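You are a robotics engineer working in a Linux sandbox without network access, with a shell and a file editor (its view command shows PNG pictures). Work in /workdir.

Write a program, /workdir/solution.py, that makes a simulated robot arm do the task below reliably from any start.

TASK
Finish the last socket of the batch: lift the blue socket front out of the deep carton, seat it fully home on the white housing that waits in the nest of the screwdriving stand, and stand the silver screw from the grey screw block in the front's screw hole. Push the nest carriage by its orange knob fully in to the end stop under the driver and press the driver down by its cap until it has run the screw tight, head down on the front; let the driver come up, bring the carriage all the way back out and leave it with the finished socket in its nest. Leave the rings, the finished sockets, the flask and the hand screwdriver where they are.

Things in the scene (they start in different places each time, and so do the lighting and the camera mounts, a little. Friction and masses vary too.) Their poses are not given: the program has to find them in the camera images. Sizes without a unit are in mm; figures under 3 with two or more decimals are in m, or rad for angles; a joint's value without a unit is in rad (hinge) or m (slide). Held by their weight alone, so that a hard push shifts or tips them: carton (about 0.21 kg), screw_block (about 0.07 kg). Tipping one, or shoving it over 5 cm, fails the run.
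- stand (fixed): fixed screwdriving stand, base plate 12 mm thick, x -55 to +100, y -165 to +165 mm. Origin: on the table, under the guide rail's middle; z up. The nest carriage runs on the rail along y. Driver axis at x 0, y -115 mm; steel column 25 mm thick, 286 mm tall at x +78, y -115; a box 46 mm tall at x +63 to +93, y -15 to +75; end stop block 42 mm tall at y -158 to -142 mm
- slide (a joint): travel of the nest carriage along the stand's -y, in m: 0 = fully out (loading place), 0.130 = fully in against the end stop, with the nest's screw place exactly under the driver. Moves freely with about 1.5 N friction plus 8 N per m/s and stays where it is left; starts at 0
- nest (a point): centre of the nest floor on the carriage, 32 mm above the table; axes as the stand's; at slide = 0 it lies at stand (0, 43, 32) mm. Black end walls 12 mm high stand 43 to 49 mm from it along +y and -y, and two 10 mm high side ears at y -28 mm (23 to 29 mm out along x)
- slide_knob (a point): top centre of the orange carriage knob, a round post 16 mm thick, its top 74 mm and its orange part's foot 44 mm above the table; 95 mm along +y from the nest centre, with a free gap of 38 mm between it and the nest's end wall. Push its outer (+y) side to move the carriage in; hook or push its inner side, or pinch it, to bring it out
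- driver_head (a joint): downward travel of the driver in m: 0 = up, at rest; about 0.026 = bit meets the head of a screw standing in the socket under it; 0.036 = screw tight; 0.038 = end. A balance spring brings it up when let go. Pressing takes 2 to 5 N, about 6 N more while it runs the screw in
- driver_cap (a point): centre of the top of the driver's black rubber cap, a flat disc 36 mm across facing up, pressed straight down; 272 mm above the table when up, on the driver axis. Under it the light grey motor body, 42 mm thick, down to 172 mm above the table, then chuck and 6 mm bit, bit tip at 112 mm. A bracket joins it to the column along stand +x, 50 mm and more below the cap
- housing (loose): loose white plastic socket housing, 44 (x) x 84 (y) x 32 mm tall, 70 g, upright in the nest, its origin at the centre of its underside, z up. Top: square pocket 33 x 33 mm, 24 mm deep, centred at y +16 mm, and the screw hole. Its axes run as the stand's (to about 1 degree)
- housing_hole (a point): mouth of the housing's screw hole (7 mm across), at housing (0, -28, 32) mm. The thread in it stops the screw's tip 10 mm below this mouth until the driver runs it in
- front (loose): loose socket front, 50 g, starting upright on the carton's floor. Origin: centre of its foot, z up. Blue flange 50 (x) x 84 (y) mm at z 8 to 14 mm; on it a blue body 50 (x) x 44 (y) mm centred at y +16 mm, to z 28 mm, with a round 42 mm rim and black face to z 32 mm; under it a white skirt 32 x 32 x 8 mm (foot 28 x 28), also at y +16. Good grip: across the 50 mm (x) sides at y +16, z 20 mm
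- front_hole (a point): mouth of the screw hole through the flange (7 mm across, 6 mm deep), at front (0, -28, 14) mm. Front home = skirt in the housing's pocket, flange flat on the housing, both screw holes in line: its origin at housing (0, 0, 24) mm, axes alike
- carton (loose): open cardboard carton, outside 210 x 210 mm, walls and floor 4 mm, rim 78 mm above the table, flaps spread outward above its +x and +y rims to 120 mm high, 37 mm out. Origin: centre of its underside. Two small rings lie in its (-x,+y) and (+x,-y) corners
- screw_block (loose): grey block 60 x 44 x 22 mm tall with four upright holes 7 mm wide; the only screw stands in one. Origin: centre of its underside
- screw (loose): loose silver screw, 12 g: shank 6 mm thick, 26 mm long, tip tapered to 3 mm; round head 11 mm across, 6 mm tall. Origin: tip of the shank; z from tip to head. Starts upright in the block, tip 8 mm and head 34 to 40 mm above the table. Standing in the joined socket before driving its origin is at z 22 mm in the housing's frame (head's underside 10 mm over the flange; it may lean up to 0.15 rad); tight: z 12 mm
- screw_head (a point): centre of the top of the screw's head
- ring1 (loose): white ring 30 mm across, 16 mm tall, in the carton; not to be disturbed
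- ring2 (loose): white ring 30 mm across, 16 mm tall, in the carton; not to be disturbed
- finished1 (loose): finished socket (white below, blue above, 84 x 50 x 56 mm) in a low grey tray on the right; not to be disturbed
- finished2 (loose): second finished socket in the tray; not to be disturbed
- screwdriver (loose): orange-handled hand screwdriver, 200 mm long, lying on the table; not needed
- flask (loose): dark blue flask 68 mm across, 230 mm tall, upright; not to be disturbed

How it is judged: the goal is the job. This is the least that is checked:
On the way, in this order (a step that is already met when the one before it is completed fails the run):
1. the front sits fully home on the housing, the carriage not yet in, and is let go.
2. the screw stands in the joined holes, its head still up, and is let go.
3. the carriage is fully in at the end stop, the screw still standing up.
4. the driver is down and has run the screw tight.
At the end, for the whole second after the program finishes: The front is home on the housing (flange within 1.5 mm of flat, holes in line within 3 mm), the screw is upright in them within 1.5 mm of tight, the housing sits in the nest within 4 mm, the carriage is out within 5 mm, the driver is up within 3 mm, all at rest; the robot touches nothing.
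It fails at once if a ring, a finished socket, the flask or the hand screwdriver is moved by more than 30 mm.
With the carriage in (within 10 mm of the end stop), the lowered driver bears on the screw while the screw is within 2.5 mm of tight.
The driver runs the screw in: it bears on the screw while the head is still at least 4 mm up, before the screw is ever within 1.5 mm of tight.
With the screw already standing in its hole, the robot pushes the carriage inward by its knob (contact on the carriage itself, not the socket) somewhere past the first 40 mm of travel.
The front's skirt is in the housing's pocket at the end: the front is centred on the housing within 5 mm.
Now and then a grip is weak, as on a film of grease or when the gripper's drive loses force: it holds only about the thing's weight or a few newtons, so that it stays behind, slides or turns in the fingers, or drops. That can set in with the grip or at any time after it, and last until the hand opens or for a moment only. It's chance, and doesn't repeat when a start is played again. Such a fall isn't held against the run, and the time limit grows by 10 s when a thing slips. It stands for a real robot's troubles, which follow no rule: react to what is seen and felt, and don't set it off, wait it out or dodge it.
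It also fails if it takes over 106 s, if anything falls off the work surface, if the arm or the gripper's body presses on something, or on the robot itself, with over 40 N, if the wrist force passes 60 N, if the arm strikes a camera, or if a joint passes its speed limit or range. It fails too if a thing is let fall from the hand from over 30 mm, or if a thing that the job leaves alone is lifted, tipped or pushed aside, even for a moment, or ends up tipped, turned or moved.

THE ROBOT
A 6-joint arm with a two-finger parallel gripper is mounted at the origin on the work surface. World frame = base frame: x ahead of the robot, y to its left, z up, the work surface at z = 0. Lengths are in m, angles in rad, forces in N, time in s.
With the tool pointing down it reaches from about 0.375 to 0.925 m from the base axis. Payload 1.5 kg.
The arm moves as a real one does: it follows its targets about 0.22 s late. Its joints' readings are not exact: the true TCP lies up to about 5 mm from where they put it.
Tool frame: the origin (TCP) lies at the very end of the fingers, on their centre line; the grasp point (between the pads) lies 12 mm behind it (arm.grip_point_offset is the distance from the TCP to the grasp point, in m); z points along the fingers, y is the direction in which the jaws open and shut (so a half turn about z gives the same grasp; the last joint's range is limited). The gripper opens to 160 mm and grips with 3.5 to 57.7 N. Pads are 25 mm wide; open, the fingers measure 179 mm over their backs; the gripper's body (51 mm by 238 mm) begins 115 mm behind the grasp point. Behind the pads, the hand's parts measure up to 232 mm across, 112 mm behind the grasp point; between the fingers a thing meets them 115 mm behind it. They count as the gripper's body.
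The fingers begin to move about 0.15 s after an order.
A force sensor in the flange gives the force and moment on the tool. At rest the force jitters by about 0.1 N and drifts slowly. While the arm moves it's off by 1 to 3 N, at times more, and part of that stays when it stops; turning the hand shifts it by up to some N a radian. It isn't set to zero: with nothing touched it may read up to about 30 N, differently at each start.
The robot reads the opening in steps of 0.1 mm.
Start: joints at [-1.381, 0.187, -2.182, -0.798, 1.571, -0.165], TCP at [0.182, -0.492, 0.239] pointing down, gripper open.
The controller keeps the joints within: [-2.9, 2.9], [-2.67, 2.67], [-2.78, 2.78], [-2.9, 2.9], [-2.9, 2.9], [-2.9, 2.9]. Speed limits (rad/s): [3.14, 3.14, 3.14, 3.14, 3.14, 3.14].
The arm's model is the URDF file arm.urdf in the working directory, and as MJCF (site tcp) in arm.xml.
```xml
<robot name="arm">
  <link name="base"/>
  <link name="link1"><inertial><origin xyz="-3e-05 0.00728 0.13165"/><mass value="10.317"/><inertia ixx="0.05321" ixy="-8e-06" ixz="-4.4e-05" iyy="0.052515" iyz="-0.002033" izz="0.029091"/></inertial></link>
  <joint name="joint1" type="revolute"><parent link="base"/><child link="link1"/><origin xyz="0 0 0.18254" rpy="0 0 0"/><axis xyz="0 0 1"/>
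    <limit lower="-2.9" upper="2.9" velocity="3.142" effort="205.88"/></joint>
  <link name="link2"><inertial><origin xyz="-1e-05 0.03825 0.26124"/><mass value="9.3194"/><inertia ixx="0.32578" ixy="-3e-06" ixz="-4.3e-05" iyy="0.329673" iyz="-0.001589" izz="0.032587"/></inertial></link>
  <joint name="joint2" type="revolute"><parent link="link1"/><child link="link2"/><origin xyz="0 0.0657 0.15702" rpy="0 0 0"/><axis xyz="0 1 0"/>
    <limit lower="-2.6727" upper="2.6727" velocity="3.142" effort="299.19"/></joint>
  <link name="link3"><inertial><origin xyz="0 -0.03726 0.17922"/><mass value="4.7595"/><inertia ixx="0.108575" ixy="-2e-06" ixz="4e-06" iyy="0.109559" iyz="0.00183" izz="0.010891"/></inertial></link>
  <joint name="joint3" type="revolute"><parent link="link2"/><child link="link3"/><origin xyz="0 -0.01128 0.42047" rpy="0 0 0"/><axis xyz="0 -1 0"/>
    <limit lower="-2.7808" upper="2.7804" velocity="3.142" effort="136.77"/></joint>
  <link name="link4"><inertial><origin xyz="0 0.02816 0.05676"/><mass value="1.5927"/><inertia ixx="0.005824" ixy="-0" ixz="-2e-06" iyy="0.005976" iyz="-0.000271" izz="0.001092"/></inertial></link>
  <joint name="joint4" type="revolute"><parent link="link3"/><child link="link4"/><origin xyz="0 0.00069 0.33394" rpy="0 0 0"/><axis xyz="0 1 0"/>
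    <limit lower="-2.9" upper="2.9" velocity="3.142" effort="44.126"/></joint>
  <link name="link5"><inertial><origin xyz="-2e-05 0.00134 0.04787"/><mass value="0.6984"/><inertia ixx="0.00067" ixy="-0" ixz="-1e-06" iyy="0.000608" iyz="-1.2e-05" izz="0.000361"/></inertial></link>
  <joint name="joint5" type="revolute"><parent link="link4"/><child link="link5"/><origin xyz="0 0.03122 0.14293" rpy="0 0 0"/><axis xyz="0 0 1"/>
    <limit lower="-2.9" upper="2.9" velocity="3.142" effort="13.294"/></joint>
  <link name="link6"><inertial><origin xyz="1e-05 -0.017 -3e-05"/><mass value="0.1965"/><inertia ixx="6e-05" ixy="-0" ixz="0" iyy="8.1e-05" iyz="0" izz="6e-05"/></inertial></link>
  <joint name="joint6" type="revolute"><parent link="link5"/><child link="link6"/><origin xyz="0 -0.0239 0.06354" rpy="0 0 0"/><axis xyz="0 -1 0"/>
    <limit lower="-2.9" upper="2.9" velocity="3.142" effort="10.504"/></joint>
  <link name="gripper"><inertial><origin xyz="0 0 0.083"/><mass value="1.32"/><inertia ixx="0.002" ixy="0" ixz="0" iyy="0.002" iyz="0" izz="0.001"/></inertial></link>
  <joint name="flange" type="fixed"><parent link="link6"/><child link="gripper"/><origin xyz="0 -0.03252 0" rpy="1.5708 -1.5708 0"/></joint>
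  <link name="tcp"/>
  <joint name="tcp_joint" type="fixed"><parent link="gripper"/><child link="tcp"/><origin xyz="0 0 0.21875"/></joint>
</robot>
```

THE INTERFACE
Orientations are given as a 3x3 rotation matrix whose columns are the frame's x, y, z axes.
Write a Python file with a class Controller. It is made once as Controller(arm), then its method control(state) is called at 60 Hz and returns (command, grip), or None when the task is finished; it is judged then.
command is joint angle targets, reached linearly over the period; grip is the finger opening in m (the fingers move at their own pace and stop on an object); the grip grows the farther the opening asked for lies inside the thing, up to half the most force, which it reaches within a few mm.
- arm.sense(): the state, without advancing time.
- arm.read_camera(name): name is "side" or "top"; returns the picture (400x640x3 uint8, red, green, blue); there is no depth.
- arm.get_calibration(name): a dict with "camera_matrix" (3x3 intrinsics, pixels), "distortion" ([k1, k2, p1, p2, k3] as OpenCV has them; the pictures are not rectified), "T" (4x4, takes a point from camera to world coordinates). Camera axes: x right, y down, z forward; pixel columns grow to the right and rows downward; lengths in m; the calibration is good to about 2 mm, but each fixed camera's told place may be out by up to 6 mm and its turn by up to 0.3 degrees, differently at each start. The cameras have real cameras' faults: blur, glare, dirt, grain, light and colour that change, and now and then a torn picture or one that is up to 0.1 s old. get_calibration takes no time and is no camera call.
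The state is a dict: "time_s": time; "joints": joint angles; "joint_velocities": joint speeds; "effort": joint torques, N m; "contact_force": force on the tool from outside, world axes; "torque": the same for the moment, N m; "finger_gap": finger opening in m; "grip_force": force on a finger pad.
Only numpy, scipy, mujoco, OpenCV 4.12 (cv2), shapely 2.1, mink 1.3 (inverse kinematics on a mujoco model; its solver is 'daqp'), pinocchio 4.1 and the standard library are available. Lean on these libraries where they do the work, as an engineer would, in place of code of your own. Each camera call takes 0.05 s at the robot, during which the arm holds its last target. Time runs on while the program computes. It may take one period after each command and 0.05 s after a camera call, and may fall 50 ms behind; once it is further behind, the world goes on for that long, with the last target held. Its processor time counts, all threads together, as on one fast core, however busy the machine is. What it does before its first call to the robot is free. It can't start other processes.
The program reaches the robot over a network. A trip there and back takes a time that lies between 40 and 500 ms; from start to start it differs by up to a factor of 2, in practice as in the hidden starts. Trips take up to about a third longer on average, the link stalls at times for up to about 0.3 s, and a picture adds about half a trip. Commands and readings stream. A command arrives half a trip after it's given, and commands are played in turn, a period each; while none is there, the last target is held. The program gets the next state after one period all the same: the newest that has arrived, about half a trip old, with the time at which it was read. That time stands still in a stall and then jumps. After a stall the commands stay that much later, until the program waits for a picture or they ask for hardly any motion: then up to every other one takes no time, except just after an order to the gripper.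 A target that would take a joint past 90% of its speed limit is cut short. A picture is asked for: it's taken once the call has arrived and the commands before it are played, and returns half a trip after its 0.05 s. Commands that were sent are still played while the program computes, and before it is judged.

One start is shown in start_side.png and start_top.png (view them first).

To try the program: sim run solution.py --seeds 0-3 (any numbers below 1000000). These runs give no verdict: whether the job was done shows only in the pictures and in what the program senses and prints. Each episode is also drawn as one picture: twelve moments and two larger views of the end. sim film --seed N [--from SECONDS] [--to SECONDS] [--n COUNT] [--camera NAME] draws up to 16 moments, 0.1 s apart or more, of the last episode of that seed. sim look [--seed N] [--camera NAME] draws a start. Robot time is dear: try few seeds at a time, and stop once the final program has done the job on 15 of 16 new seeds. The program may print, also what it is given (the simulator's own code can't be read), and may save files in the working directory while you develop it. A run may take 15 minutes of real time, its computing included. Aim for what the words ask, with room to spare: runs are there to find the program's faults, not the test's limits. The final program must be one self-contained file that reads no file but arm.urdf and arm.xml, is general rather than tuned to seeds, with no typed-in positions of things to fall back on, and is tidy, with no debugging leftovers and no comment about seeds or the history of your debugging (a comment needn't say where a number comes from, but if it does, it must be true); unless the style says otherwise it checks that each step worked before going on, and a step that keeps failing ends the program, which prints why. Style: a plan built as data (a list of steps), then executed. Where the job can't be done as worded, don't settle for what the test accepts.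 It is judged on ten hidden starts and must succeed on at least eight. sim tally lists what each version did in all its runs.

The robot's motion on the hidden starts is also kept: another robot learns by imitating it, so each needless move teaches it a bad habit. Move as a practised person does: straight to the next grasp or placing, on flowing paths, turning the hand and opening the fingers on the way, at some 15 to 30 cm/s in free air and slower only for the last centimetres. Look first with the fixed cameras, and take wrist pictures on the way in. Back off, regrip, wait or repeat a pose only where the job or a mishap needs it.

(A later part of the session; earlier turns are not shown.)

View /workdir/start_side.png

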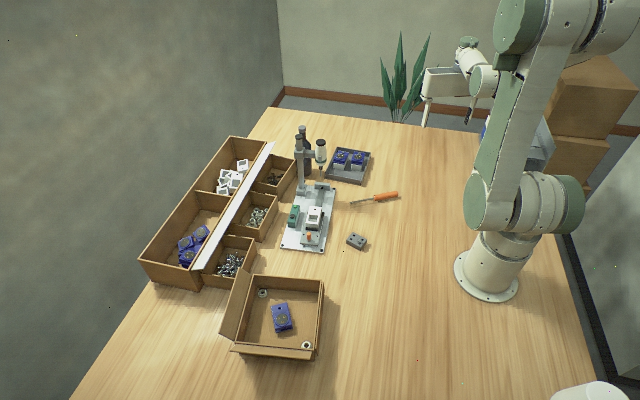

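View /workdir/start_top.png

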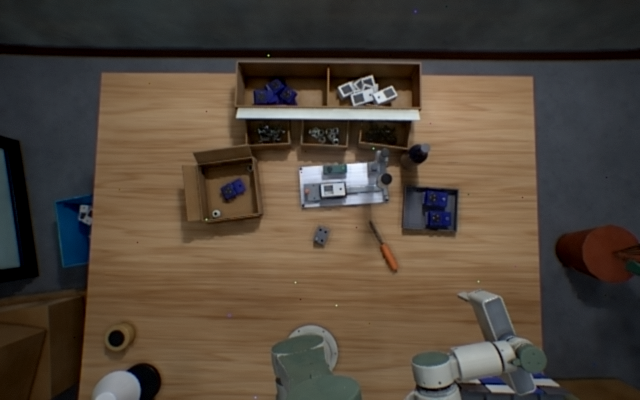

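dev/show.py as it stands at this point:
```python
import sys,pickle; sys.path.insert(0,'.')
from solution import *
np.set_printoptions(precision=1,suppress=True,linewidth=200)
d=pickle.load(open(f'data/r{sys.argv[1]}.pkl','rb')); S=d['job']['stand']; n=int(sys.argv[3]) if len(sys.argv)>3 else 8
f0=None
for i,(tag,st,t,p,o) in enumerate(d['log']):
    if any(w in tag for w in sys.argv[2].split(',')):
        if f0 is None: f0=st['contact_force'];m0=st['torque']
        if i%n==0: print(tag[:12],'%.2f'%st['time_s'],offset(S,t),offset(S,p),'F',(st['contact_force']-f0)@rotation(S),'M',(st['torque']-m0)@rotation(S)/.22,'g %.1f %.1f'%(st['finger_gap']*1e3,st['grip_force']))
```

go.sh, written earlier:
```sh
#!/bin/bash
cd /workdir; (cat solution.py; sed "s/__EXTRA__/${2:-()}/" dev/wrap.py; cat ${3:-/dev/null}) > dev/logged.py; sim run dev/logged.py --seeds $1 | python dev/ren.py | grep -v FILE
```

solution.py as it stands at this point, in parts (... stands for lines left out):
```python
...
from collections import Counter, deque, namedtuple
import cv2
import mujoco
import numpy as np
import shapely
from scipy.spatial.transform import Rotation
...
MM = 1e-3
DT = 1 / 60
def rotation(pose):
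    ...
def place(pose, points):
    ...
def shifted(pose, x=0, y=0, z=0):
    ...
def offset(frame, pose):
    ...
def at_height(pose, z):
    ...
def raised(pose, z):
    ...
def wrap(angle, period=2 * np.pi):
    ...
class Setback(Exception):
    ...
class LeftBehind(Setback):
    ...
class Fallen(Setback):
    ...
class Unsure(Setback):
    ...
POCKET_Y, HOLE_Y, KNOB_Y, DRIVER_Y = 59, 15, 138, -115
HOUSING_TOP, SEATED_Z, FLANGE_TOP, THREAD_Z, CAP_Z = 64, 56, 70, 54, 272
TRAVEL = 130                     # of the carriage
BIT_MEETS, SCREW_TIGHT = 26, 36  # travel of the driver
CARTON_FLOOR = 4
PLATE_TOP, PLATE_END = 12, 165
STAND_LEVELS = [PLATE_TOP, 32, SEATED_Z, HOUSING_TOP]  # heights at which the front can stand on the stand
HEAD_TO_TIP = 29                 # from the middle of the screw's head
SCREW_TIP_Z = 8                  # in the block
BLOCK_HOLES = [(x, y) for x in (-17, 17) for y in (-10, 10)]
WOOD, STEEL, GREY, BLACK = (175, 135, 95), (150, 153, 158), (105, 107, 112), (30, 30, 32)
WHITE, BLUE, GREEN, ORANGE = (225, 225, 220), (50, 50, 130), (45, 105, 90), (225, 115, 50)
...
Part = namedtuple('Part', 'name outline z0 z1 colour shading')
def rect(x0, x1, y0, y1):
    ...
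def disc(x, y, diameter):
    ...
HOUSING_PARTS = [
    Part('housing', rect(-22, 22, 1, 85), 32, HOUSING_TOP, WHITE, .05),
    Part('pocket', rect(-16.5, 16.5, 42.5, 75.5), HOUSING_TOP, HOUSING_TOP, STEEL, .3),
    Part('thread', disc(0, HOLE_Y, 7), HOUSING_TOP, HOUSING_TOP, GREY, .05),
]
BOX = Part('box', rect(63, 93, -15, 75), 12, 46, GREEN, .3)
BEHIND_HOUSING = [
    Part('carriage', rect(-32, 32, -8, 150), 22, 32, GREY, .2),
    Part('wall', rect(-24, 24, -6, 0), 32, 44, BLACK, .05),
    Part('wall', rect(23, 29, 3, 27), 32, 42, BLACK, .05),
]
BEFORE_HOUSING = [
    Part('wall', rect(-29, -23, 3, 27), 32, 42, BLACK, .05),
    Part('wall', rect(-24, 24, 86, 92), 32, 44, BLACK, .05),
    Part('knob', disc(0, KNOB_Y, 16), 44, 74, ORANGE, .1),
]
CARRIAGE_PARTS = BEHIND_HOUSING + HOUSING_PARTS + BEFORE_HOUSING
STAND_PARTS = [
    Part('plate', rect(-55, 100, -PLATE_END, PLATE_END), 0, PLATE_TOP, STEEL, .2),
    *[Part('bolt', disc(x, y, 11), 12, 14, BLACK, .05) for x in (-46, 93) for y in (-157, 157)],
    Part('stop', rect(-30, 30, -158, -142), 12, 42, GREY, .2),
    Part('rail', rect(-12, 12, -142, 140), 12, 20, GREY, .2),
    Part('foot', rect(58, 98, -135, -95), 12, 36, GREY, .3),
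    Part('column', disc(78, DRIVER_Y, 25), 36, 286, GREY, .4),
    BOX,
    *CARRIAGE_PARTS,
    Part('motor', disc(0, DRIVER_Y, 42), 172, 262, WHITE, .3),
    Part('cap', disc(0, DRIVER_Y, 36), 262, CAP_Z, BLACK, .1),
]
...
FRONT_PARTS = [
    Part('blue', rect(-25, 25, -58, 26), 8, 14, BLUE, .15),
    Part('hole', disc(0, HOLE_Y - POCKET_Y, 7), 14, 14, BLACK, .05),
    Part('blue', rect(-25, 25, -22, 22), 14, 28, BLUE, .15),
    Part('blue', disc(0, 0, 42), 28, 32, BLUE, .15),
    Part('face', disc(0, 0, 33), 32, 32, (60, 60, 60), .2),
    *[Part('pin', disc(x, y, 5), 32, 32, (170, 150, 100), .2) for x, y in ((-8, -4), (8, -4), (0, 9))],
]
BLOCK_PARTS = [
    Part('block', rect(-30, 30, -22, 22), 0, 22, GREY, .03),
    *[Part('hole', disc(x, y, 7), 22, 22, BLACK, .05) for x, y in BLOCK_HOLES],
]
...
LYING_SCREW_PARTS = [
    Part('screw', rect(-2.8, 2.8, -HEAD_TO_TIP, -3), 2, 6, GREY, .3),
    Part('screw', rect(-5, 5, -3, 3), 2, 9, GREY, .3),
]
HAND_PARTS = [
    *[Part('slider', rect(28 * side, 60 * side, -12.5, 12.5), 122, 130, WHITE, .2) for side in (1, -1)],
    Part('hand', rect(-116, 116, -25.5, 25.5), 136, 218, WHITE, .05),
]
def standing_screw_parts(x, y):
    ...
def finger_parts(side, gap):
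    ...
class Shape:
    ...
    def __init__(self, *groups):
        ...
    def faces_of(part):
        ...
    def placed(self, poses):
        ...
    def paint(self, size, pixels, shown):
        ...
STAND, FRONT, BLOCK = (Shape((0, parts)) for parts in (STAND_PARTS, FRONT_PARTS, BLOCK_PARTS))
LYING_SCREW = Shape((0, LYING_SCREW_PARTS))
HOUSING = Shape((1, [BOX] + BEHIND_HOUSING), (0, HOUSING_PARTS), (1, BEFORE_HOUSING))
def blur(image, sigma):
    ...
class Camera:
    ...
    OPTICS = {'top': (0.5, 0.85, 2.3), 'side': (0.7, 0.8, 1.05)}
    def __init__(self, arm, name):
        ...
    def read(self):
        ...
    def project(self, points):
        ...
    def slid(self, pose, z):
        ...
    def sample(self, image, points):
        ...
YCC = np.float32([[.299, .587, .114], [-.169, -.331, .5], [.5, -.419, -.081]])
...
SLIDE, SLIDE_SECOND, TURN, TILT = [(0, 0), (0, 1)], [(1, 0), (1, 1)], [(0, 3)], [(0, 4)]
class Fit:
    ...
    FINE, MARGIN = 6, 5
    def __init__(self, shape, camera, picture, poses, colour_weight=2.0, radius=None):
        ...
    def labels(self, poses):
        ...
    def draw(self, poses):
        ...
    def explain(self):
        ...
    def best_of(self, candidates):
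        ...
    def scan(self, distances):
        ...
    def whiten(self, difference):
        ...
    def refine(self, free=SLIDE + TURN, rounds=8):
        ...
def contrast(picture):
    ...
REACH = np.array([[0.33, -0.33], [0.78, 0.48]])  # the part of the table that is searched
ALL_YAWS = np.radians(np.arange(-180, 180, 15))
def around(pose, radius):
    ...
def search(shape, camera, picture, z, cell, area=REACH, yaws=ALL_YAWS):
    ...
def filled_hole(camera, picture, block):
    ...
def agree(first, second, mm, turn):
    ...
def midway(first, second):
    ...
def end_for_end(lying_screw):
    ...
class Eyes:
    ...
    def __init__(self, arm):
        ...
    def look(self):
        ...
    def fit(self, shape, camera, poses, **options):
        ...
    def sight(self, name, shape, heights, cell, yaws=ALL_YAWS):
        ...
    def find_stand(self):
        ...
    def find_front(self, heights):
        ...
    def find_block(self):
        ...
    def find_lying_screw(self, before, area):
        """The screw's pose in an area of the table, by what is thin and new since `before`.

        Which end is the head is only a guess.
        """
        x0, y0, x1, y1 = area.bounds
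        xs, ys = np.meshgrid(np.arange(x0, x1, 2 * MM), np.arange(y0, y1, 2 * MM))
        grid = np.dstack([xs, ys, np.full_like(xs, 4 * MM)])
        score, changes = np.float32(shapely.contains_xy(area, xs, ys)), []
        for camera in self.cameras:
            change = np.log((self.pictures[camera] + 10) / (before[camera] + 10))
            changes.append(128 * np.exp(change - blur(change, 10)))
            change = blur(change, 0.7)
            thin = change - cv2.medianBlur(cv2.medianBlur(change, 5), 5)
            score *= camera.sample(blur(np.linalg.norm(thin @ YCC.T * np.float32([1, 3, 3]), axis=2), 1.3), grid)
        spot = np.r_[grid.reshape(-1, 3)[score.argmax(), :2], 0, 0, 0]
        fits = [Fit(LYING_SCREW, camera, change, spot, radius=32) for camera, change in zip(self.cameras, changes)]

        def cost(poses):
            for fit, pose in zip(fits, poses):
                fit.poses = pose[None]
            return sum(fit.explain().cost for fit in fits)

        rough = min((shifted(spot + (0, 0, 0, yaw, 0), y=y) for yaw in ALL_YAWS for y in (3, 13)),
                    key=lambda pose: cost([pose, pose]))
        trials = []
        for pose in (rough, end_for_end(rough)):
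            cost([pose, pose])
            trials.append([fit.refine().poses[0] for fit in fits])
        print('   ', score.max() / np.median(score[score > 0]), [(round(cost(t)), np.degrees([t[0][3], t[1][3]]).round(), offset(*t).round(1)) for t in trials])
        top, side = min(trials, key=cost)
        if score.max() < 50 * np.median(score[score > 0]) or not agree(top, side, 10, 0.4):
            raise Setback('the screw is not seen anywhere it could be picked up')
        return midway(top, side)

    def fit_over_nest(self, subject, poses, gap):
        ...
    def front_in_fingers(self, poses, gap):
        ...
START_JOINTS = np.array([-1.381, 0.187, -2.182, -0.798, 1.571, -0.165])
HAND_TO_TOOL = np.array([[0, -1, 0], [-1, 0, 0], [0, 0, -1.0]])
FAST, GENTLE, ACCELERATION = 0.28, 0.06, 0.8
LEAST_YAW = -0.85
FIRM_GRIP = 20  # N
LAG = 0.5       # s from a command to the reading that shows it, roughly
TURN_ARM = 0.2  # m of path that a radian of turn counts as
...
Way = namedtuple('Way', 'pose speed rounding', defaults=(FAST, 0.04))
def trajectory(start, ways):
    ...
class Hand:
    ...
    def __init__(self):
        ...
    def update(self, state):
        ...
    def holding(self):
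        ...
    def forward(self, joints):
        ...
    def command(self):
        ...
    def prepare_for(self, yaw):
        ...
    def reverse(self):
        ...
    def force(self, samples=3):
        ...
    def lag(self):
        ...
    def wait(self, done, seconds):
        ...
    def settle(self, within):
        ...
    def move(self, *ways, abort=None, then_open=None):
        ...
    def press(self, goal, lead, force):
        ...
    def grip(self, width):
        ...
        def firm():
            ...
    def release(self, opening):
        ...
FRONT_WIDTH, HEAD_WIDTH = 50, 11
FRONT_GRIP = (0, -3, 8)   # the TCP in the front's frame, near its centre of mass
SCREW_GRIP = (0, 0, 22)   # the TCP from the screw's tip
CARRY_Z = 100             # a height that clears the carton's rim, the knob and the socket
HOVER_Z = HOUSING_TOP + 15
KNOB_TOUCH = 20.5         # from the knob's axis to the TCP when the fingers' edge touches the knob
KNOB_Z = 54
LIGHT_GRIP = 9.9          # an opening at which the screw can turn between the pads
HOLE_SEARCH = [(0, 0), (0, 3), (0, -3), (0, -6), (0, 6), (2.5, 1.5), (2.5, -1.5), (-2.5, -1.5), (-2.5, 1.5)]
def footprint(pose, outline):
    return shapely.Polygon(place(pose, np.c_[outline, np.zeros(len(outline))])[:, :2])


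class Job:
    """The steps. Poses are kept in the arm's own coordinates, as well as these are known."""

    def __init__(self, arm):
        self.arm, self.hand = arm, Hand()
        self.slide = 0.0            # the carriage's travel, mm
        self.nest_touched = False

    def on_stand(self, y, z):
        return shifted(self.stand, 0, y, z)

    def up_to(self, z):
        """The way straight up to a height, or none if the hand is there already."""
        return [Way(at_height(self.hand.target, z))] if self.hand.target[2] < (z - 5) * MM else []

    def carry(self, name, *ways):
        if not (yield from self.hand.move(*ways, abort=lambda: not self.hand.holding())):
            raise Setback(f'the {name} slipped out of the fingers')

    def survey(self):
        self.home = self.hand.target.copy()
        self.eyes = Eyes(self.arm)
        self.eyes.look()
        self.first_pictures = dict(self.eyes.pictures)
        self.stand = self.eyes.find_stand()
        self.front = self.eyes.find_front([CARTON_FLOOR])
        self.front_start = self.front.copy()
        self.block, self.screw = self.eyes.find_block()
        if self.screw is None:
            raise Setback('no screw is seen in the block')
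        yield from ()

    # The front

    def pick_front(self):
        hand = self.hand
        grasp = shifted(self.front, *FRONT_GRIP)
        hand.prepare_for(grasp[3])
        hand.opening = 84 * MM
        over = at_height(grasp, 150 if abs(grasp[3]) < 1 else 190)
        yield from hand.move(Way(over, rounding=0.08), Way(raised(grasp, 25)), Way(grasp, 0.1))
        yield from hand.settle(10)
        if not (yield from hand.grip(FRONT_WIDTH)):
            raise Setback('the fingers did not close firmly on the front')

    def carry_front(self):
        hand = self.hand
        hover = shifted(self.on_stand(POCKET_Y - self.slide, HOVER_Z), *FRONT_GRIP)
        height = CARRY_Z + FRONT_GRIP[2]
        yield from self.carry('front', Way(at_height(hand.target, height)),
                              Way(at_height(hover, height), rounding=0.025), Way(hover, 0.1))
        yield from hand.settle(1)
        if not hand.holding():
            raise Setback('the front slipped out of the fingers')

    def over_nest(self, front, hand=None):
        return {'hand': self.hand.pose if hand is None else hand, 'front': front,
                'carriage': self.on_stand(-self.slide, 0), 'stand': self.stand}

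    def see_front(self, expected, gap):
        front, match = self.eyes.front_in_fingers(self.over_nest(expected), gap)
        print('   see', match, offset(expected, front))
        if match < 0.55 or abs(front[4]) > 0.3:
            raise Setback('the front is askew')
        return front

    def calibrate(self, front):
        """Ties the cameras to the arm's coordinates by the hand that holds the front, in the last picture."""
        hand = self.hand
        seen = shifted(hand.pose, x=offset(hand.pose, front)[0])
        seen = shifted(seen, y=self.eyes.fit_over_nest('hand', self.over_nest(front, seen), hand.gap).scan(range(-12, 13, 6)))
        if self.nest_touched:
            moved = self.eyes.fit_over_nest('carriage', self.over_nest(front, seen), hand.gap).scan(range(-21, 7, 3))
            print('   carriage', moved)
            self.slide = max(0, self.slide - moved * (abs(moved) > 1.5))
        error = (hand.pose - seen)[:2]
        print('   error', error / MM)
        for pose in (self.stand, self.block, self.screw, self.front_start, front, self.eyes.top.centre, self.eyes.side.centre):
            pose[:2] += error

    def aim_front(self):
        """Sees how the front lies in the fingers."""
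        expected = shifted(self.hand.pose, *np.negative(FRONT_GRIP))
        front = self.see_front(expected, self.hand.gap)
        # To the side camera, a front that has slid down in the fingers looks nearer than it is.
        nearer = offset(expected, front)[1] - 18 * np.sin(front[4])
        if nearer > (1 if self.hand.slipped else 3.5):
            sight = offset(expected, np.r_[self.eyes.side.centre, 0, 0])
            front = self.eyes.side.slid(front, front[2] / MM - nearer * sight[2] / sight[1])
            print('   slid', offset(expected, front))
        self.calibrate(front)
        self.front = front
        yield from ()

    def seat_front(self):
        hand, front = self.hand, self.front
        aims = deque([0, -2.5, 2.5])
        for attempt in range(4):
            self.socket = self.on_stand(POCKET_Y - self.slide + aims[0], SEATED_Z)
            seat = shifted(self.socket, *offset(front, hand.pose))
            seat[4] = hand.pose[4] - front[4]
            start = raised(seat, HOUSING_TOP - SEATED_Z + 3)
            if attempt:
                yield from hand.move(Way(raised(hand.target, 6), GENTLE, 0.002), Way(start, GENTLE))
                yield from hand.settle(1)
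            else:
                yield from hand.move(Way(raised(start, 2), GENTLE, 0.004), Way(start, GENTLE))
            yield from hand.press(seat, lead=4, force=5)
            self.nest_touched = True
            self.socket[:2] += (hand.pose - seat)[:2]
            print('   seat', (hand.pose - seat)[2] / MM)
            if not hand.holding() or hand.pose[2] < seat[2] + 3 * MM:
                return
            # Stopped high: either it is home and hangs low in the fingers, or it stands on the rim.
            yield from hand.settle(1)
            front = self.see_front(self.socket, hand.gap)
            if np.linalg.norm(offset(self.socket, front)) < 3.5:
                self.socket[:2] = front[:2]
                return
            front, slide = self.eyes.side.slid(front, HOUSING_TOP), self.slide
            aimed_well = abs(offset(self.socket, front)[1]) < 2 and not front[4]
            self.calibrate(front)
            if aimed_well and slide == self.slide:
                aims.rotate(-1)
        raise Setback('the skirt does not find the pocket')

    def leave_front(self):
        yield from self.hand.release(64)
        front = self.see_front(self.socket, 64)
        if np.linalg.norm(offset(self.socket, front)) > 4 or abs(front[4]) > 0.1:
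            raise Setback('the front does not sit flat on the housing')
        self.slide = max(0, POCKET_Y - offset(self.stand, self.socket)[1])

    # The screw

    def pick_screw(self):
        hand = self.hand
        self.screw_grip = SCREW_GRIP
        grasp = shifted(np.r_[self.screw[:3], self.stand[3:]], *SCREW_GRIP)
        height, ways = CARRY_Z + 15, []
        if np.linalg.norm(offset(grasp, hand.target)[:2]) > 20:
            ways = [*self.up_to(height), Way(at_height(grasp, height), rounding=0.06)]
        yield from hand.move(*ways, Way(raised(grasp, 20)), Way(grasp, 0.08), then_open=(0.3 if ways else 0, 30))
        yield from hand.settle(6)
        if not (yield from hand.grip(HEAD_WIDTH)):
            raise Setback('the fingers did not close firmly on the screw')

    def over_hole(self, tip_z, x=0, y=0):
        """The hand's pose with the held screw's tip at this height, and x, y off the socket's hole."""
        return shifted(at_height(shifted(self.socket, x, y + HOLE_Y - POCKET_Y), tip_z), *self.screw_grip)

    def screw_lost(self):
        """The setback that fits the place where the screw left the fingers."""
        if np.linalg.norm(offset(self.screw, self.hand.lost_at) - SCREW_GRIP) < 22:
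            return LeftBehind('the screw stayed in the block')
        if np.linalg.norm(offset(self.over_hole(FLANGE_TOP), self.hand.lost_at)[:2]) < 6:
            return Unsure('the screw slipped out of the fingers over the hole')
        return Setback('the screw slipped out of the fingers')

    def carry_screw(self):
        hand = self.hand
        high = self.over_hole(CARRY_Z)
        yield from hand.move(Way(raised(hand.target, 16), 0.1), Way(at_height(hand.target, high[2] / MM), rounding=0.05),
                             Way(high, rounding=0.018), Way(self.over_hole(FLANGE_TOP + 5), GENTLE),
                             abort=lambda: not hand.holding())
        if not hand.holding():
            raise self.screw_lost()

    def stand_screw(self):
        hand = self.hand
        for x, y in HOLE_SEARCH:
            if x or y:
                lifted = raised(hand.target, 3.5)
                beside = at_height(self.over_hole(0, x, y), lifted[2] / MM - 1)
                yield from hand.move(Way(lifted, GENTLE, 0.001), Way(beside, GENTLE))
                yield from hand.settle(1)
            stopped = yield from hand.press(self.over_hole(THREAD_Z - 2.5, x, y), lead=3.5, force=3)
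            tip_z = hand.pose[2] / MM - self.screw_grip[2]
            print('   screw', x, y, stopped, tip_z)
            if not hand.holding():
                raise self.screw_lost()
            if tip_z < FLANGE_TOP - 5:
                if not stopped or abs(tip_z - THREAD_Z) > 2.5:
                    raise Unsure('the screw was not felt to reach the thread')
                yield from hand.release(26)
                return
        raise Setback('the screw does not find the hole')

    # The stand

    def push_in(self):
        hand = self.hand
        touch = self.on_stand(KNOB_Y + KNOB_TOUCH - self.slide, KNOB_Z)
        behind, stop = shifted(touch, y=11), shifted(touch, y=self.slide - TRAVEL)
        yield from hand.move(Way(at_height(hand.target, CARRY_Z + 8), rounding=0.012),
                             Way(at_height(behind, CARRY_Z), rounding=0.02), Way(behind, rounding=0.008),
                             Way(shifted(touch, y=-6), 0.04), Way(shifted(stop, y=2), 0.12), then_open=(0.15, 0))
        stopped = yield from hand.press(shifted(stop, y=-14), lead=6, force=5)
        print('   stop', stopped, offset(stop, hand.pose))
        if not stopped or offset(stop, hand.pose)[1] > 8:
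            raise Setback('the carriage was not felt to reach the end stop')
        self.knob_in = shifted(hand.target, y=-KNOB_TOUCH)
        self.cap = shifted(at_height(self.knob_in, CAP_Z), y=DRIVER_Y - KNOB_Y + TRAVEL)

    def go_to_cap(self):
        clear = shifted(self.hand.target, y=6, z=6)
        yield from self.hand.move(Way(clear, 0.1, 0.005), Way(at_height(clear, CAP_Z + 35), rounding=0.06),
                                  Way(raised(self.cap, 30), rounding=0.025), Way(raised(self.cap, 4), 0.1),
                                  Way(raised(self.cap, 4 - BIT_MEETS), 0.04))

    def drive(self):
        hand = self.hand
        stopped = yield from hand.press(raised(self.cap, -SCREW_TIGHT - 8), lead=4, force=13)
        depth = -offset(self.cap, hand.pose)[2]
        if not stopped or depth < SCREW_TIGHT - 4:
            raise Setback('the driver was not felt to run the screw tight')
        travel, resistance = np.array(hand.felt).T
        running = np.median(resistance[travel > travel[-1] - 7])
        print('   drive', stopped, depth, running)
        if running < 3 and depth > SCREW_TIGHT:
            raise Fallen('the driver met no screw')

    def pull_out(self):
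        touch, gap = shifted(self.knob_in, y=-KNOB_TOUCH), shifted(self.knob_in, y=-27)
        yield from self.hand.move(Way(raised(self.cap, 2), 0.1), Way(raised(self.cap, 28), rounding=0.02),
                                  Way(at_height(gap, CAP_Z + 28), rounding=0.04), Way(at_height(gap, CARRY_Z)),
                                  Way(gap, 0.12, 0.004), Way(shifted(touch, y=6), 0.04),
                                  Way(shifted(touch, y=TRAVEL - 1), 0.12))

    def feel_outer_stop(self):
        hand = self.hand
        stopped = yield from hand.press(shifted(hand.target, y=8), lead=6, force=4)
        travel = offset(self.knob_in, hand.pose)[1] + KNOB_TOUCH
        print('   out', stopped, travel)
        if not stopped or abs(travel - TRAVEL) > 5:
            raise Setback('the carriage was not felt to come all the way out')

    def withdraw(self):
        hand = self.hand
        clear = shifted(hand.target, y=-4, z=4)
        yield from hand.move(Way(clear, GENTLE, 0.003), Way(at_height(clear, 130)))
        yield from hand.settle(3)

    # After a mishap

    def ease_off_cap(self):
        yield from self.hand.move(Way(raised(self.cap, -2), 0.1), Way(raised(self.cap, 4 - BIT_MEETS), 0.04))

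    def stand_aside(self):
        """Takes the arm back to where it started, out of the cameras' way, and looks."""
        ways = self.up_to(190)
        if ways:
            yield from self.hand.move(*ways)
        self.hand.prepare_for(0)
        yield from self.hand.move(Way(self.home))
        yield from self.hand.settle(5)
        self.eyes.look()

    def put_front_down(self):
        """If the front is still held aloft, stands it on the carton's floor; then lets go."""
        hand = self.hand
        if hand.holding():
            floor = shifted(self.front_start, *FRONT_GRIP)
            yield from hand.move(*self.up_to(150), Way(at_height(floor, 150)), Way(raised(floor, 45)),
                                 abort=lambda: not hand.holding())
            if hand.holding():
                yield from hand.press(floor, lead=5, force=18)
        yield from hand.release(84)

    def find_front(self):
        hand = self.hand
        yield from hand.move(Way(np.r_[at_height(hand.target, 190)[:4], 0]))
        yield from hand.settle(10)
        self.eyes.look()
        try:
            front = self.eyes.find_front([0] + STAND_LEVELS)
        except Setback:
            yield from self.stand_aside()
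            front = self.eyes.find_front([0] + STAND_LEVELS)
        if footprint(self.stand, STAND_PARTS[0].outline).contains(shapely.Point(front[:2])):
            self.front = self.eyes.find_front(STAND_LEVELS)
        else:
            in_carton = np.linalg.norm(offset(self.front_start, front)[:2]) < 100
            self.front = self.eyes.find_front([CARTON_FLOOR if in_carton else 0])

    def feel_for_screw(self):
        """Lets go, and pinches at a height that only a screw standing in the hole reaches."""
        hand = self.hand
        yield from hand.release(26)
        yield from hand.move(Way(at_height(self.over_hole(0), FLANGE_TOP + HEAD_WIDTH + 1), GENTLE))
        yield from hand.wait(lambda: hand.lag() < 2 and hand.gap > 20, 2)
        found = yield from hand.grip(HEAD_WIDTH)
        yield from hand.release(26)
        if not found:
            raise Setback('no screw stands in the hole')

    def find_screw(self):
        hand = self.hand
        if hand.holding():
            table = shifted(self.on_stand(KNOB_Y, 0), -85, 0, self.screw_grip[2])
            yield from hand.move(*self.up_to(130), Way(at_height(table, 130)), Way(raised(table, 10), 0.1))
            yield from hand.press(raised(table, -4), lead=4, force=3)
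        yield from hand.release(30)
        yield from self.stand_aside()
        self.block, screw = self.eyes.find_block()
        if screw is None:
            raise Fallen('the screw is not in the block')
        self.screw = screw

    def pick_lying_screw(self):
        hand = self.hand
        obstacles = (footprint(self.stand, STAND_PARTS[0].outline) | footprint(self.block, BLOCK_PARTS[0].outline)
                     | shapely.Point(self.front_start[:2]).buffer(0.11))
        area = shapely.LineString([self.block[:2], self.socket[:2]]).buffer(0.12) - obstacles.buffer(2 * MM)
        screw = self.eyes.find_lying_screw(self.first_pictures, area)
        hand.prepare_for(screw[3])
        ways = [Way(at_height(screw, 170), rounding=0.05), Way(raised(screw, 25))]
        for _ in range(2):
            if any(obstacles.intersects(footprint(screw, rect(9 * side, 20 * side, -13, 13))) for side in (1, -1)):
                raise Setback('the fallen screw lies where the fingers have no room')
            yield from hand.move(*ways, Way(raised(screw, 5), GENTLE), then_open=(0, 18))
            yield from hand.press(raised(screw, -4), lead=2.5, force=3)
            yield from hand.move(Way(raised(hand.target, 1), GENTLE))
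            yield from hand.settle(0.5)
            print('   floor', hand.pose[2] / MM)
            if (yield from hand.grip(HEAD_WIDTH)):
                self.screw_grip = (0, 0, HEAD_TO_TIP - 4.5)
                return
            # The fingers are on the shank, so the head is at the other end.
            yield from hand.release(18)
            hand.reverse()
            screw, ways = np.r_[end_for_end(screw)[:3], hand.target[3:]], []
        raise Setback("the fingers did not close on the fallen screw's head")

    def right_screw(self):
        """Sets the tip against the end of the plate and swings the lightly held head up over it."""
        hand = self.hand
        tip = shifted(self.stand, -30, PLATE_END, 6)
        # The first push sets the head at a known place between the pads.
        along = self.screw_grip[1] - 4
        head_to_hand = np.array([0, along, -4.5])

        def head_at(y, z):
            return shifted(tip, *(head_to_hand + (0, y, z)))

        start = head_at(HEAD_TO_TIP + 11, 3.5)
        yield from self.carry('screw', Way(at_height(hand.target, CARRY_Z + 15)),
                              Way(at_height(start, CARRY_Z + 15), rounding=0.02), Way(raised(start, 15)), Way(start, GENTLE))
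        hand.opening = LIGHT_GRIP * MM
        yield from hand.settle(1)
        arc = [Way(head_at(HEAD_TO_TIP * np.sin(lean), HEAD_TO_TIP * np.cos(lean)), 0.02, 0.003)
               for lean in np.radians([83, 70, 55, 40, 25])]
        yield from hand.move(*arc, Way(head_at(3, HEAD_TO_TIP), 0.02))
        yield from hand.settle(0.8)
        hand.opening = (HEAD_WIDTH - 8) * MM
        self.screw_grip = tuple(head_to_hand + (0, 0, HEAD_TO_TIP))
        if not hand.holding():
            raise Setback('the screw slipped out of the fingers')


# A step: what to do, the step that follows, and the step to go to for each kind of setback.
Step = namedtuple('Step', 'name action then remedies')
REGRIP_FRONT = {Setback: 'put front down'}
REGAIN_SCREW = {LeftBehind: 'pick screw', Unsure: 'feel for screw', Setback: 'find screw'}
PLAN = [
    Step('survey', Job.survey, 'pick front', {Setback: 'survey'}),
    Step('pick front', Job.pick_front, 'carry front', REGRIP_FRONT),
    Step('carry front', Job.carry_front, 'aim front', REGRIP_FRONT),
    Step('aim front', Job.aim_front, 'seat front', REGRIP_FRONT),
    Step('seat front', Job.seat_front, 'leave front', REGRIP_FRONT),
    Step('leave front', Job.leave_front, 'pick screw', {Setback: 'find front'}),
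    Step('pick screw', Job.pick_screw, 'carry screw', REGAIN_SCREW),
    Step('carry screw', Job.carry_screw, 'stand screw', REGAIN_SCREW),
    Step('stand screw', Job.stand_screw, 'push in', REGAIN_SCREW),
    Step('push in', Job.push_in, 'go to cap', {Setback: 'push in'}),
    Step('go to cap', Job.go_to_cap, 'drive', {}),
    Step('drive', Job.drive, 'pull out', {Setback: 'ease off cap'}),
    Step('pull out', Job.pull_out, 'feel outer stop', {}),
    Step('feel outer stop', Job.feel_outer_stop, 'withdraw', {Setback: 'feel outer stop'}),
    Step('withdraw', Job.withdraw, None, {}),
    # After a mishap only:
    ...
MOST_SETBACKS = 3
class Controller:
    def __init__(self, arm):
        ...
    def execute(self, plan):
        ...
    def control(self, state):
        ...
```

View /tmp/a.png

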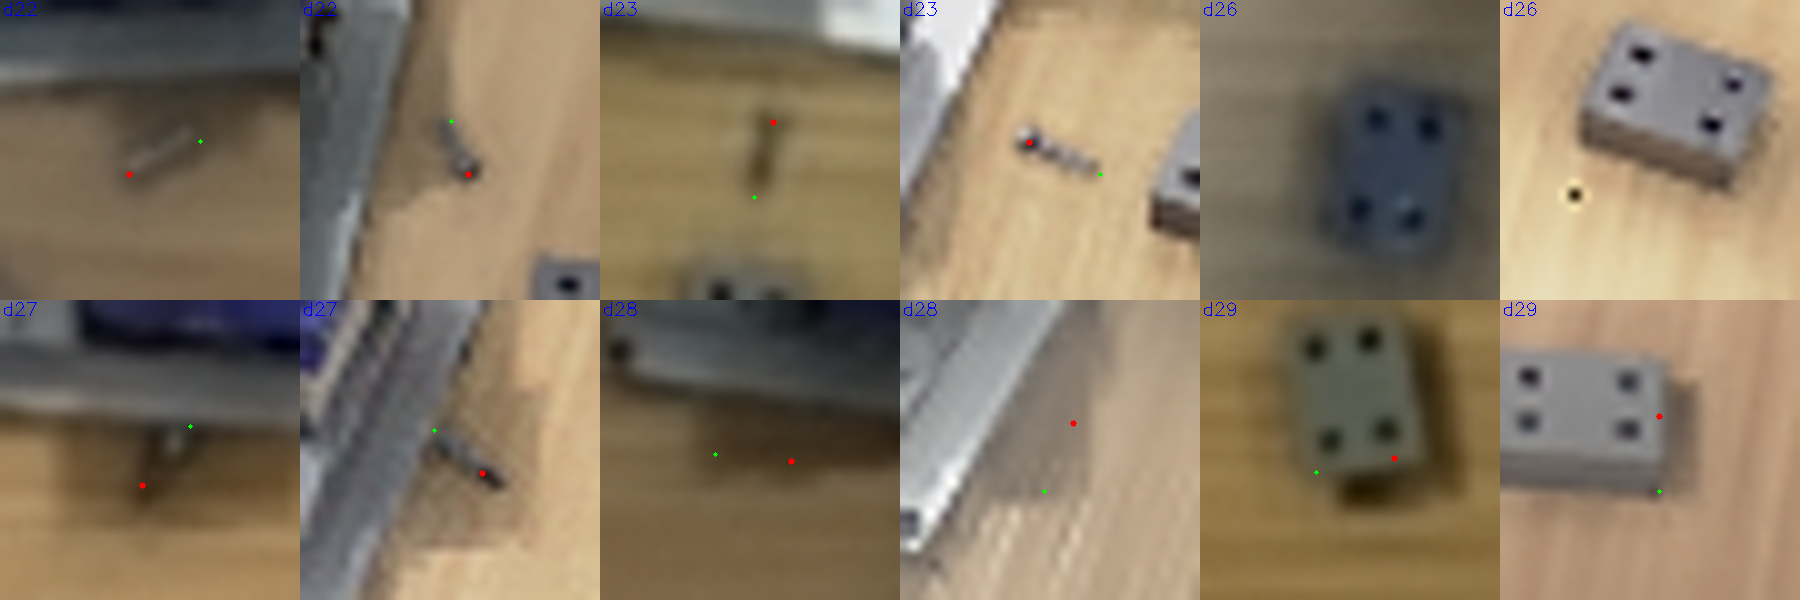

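```bash
cd /workdir && sed -i 's/score.max() < 50 \* np/score.max() < 200 * np/' solution.py && python dev/show.py d23 'carry screw' 6 | head -24; sed "s/__CFG__/'screw',.72,.9,None/" dev/drop.py > /tmp/d.py; dev/go.sh 22-23 "('right screw','carry screw')" /tmp/d.py 2>&1 | grep -v drawn
```

```text
carry screw 57.06 [-184.2   32.2   30.4] [-183.2   32.    30.8] F [0.  0.4 0.7] M [ 0.  -0.1 -0. ] g 9.6 28.9
carry screw 57.16 [-184.2   32.2   35.8] [-183.2   32.    30.7] F [0.2 0.3 1.9] M [ 0.  -0.3  0.1] g 9.6 28.9
carry screw 57.25 [-184.2   32.2   49.1] [-183.3   32.    30.6] F [0.2 0.5 2.8] M [ 0.  -0.5  0. ] g 9.6 28.8
carry screw 57.37 [-184.1   32.2   70.3] [-183.3   32.    30.6] F [0.7 0.4 2.8] M [-0.  -0.9  0. ] g 9.6 28.8
carry screw 57.46 [-180.9   31.8   93. ] [-184.7   32.1   30.9] F [ 0.6 -0.2 -0.5] M [-0.1 -0.4 -0. ] g 9.6 28.8
carry screw 57.56 [-172.1   30.9  108.6] [-186.5   32.4   35.5] F [ 0.1  2.1 -2.6] M [ 0.  -0.   0.1] g 9.6 28.9
carry screw 57.65 [-157.4   29.3  118.1] [-186.6   32.4   46.4] F [ 0.2  1.  -3.1] M [0.1 0.  0.2] g 9.6 28.9
carry screw 57.77 [-135.    26.9  121.8] [-186.    32.4   68.2] F [-0.4  1.7 -0.7] M [0.1 0.3 0.1] g 9.6 28.9
carry screw 57.87 [-107.6   24.   122. ] [-181.4   31.7   88.4] F [ 0.1  1.8 -0.5] M [0.  0.3 0.1] g 9.6 28.9
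carry screw 57.95 [-79.8  21.  122. ] [-174.1   30.7  101.9] F [-1.   1.2 -1.2] M [0.1 0.3 0.1] g 9.6 28.9
carry screw 58.07 [-52.   18.1 122. ] [-158.   29.  114.] F [-1.3  1.4  1.1] M [0.1 0.5 0.1] g 9.6 28.9
carry screw 58.15 [-27.9  15.5 122. ] [-141.1   27.1  118. ] F [-2.   0.7  0.6] M [0.1 0.3 0.2] g 12.7 0.0
carry screw 58.26 [-11.4  13.7 121.4] [-114.3   24.1  120.3] F [-1.8  1.6  0.4] M [ 0.  -0.   0.1] g 13.5 0.0
carry screw 58.37 [ -2.8  12.8 116.5] [-85.9  21.  120.4] F [ 0.5  1.3 -0.9] M [ 0.  -0.1  0.1] g 9.1 0.0
carry screw 58.47 [ -0.4  12.5 110.1] [-59.5  18.  120.2] F [ 0.8 -0.2  0.9] M [-0.  -0.3  0.1] g 3.8 0.0
carry screw 58.57 [ -0.1  12.5 108.2] [-36.6  15.5 120. ] F [ 0.3  0.4 -0.9] M [-0.  -0.3  0.1] g 3.1 0.0
seed 22: ran (54.43 s, 2.5 s of it while the program computed)
  peaks (forces smoothed over 0.04 s; joint_speed as a share of its limit): {'wrist_N': 26.43, 'joint_speed': 0.39}
  printed:
    DROP screw 0.8614885904012017
    stand 0.8172562122344971 0.7754752039909363 [-1.819  4.004  0.   ] 0.0
    front 0.9027305841445923 0.9161893129348755 [-1.517 -1.515  0.   ] 0.0040000000000000036
    screw block 0.861404299736023 0.8514363765716553 [1.166 0.792 0.   ] 0.0
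       see 0.87459326 [-1.818 -0.727  0.   ]
       error [1.581 5.859]
       seat 0.23870133845727004
       see 0.8531635 [-0.436  0.312  0.   ]
    Setback at "carry screw": the screw slipped out of the fingers
    screw block 0.8116547465324402 0.8654341697692871 [0.987 1.304 0.   ] 0.0
    Setback at "find screw": the screw is not in the block
        575.5111 [(65, array([-178., -181.]), array([-1.2, -2. ,  0. ])), (66, array([ 4., -0.]), array([2.5, 2.6, 0. ]))]
       floor 3.265678931341248
       screw 0 0 False 51.68465692587411
    Setback at "stand screw": the screw was not felt to reach the thread
    Setback at "feel for screw": no screw stands in the hole
    screw block 0.7689567804336548 0.8641631007194519 [0.945 1.072 0.   ] 0.0
    Setback at "find screw": the screw is not in the block
        428.97147 [(45, array([-49.,  -7.]), array([ 3.7, -3.3,  0. ])), (45, array([146., 166.]), array([-15.1,  -0.9,   0. ]))]
    Setback at "pick lying screw": the screw is not seen anywhere it could be picked up
    screw block 0.863193154335022 0.868476390838623 [1.31  0.814 0.   ] 0.0
    Giving up at "find screw": the screw is not in the block
     pick front 0.0, carry front 6.8, seat front 9.8, leave front 13.0, pick screw 13.3, carry screw 16.2, find screw 18.5, pick lying screw 22.5, right screw 29.0, carry screw 37.2, stand screw 39.5, feel for screw 43.6, find screw 45.2,
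seed 23: ran (69.94 s, 1.65 s of it while the program computed)
  peaks (forces smoothed over 0.04 s; joint_speed as a share of its limit): {'wrist_N': 33.79, 'joint_speed': 0.32}
  printed:
    DROP screw 0.7306358995423414
    stand 0.7505600452423096 0.7670857906341553 [-4.042  4.854  0.   ] 0.0
    front 0.9142207503318787 0.9039005041122437 [-2.494 -2.624  0.   ] 0.0040000000000000036
    screw block 0.916150689125061 0.8638283014297485 [ 0.308 -2.152  0.   ] 0.0
       see 0.8288239 [-1.21   0.029  0.   ]
       error [1.383 1.393]
       seat 0.5562137696558112
       see 0.8865913 [0.559 0.473 0.   ]
    Setback at "carry screw": the screw slipped out of the fingers
    screw block 0.9128538966178894 0.8644331097602844 [ 0.453 -1.992  0.   ] 0.0
    Setback at "find screw": the screw is not in the block
        395.80545 [(66, array([-103., -103.]), array([0.9, 4.1, 0. ])), (66, array([77., 69.]), array([ 0.5, -4.9,  0. ]))]
       floor 3.2372808236801607
    Setback at "right screw": the screw slipped out of the fingers
    screw block 0.9131708145141602 0.85130375623703 [ 0.523 -2.013  0.   ] 0.0
    Setback at "find screw": the screw is not in the block
        312.80005 [(82, array([-109., -106.]), array([0.7, 2.3, 0. ])), (83, array([73., 67.]), array([-0.1, -2.3,  0. ]))]
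       floor 3.202027492053394
       screw 0 0 True 54.861680622670846
       stop True [0.044 1.567 0.06 ]
       drive True 34.88470109680103 6.288885127284681
       out True 131.64403922490132
     pick front 0.0, carry front 6.2, seat front 9.2, leave front 12.3, pick screw 12.5, carry screw 15.4, find screw 17.7, pick lying screw 21.7, right screw 28.0, find screw 29.4, pick lying screw 33.4, right screw 39.6, carry screw 47.1, stand screw 49.4, push in 53.5, go to cap 57.1, drive 59.8, pull out 62.5, feel outer stop 66.0, withdraw 66.8,
2 run
```

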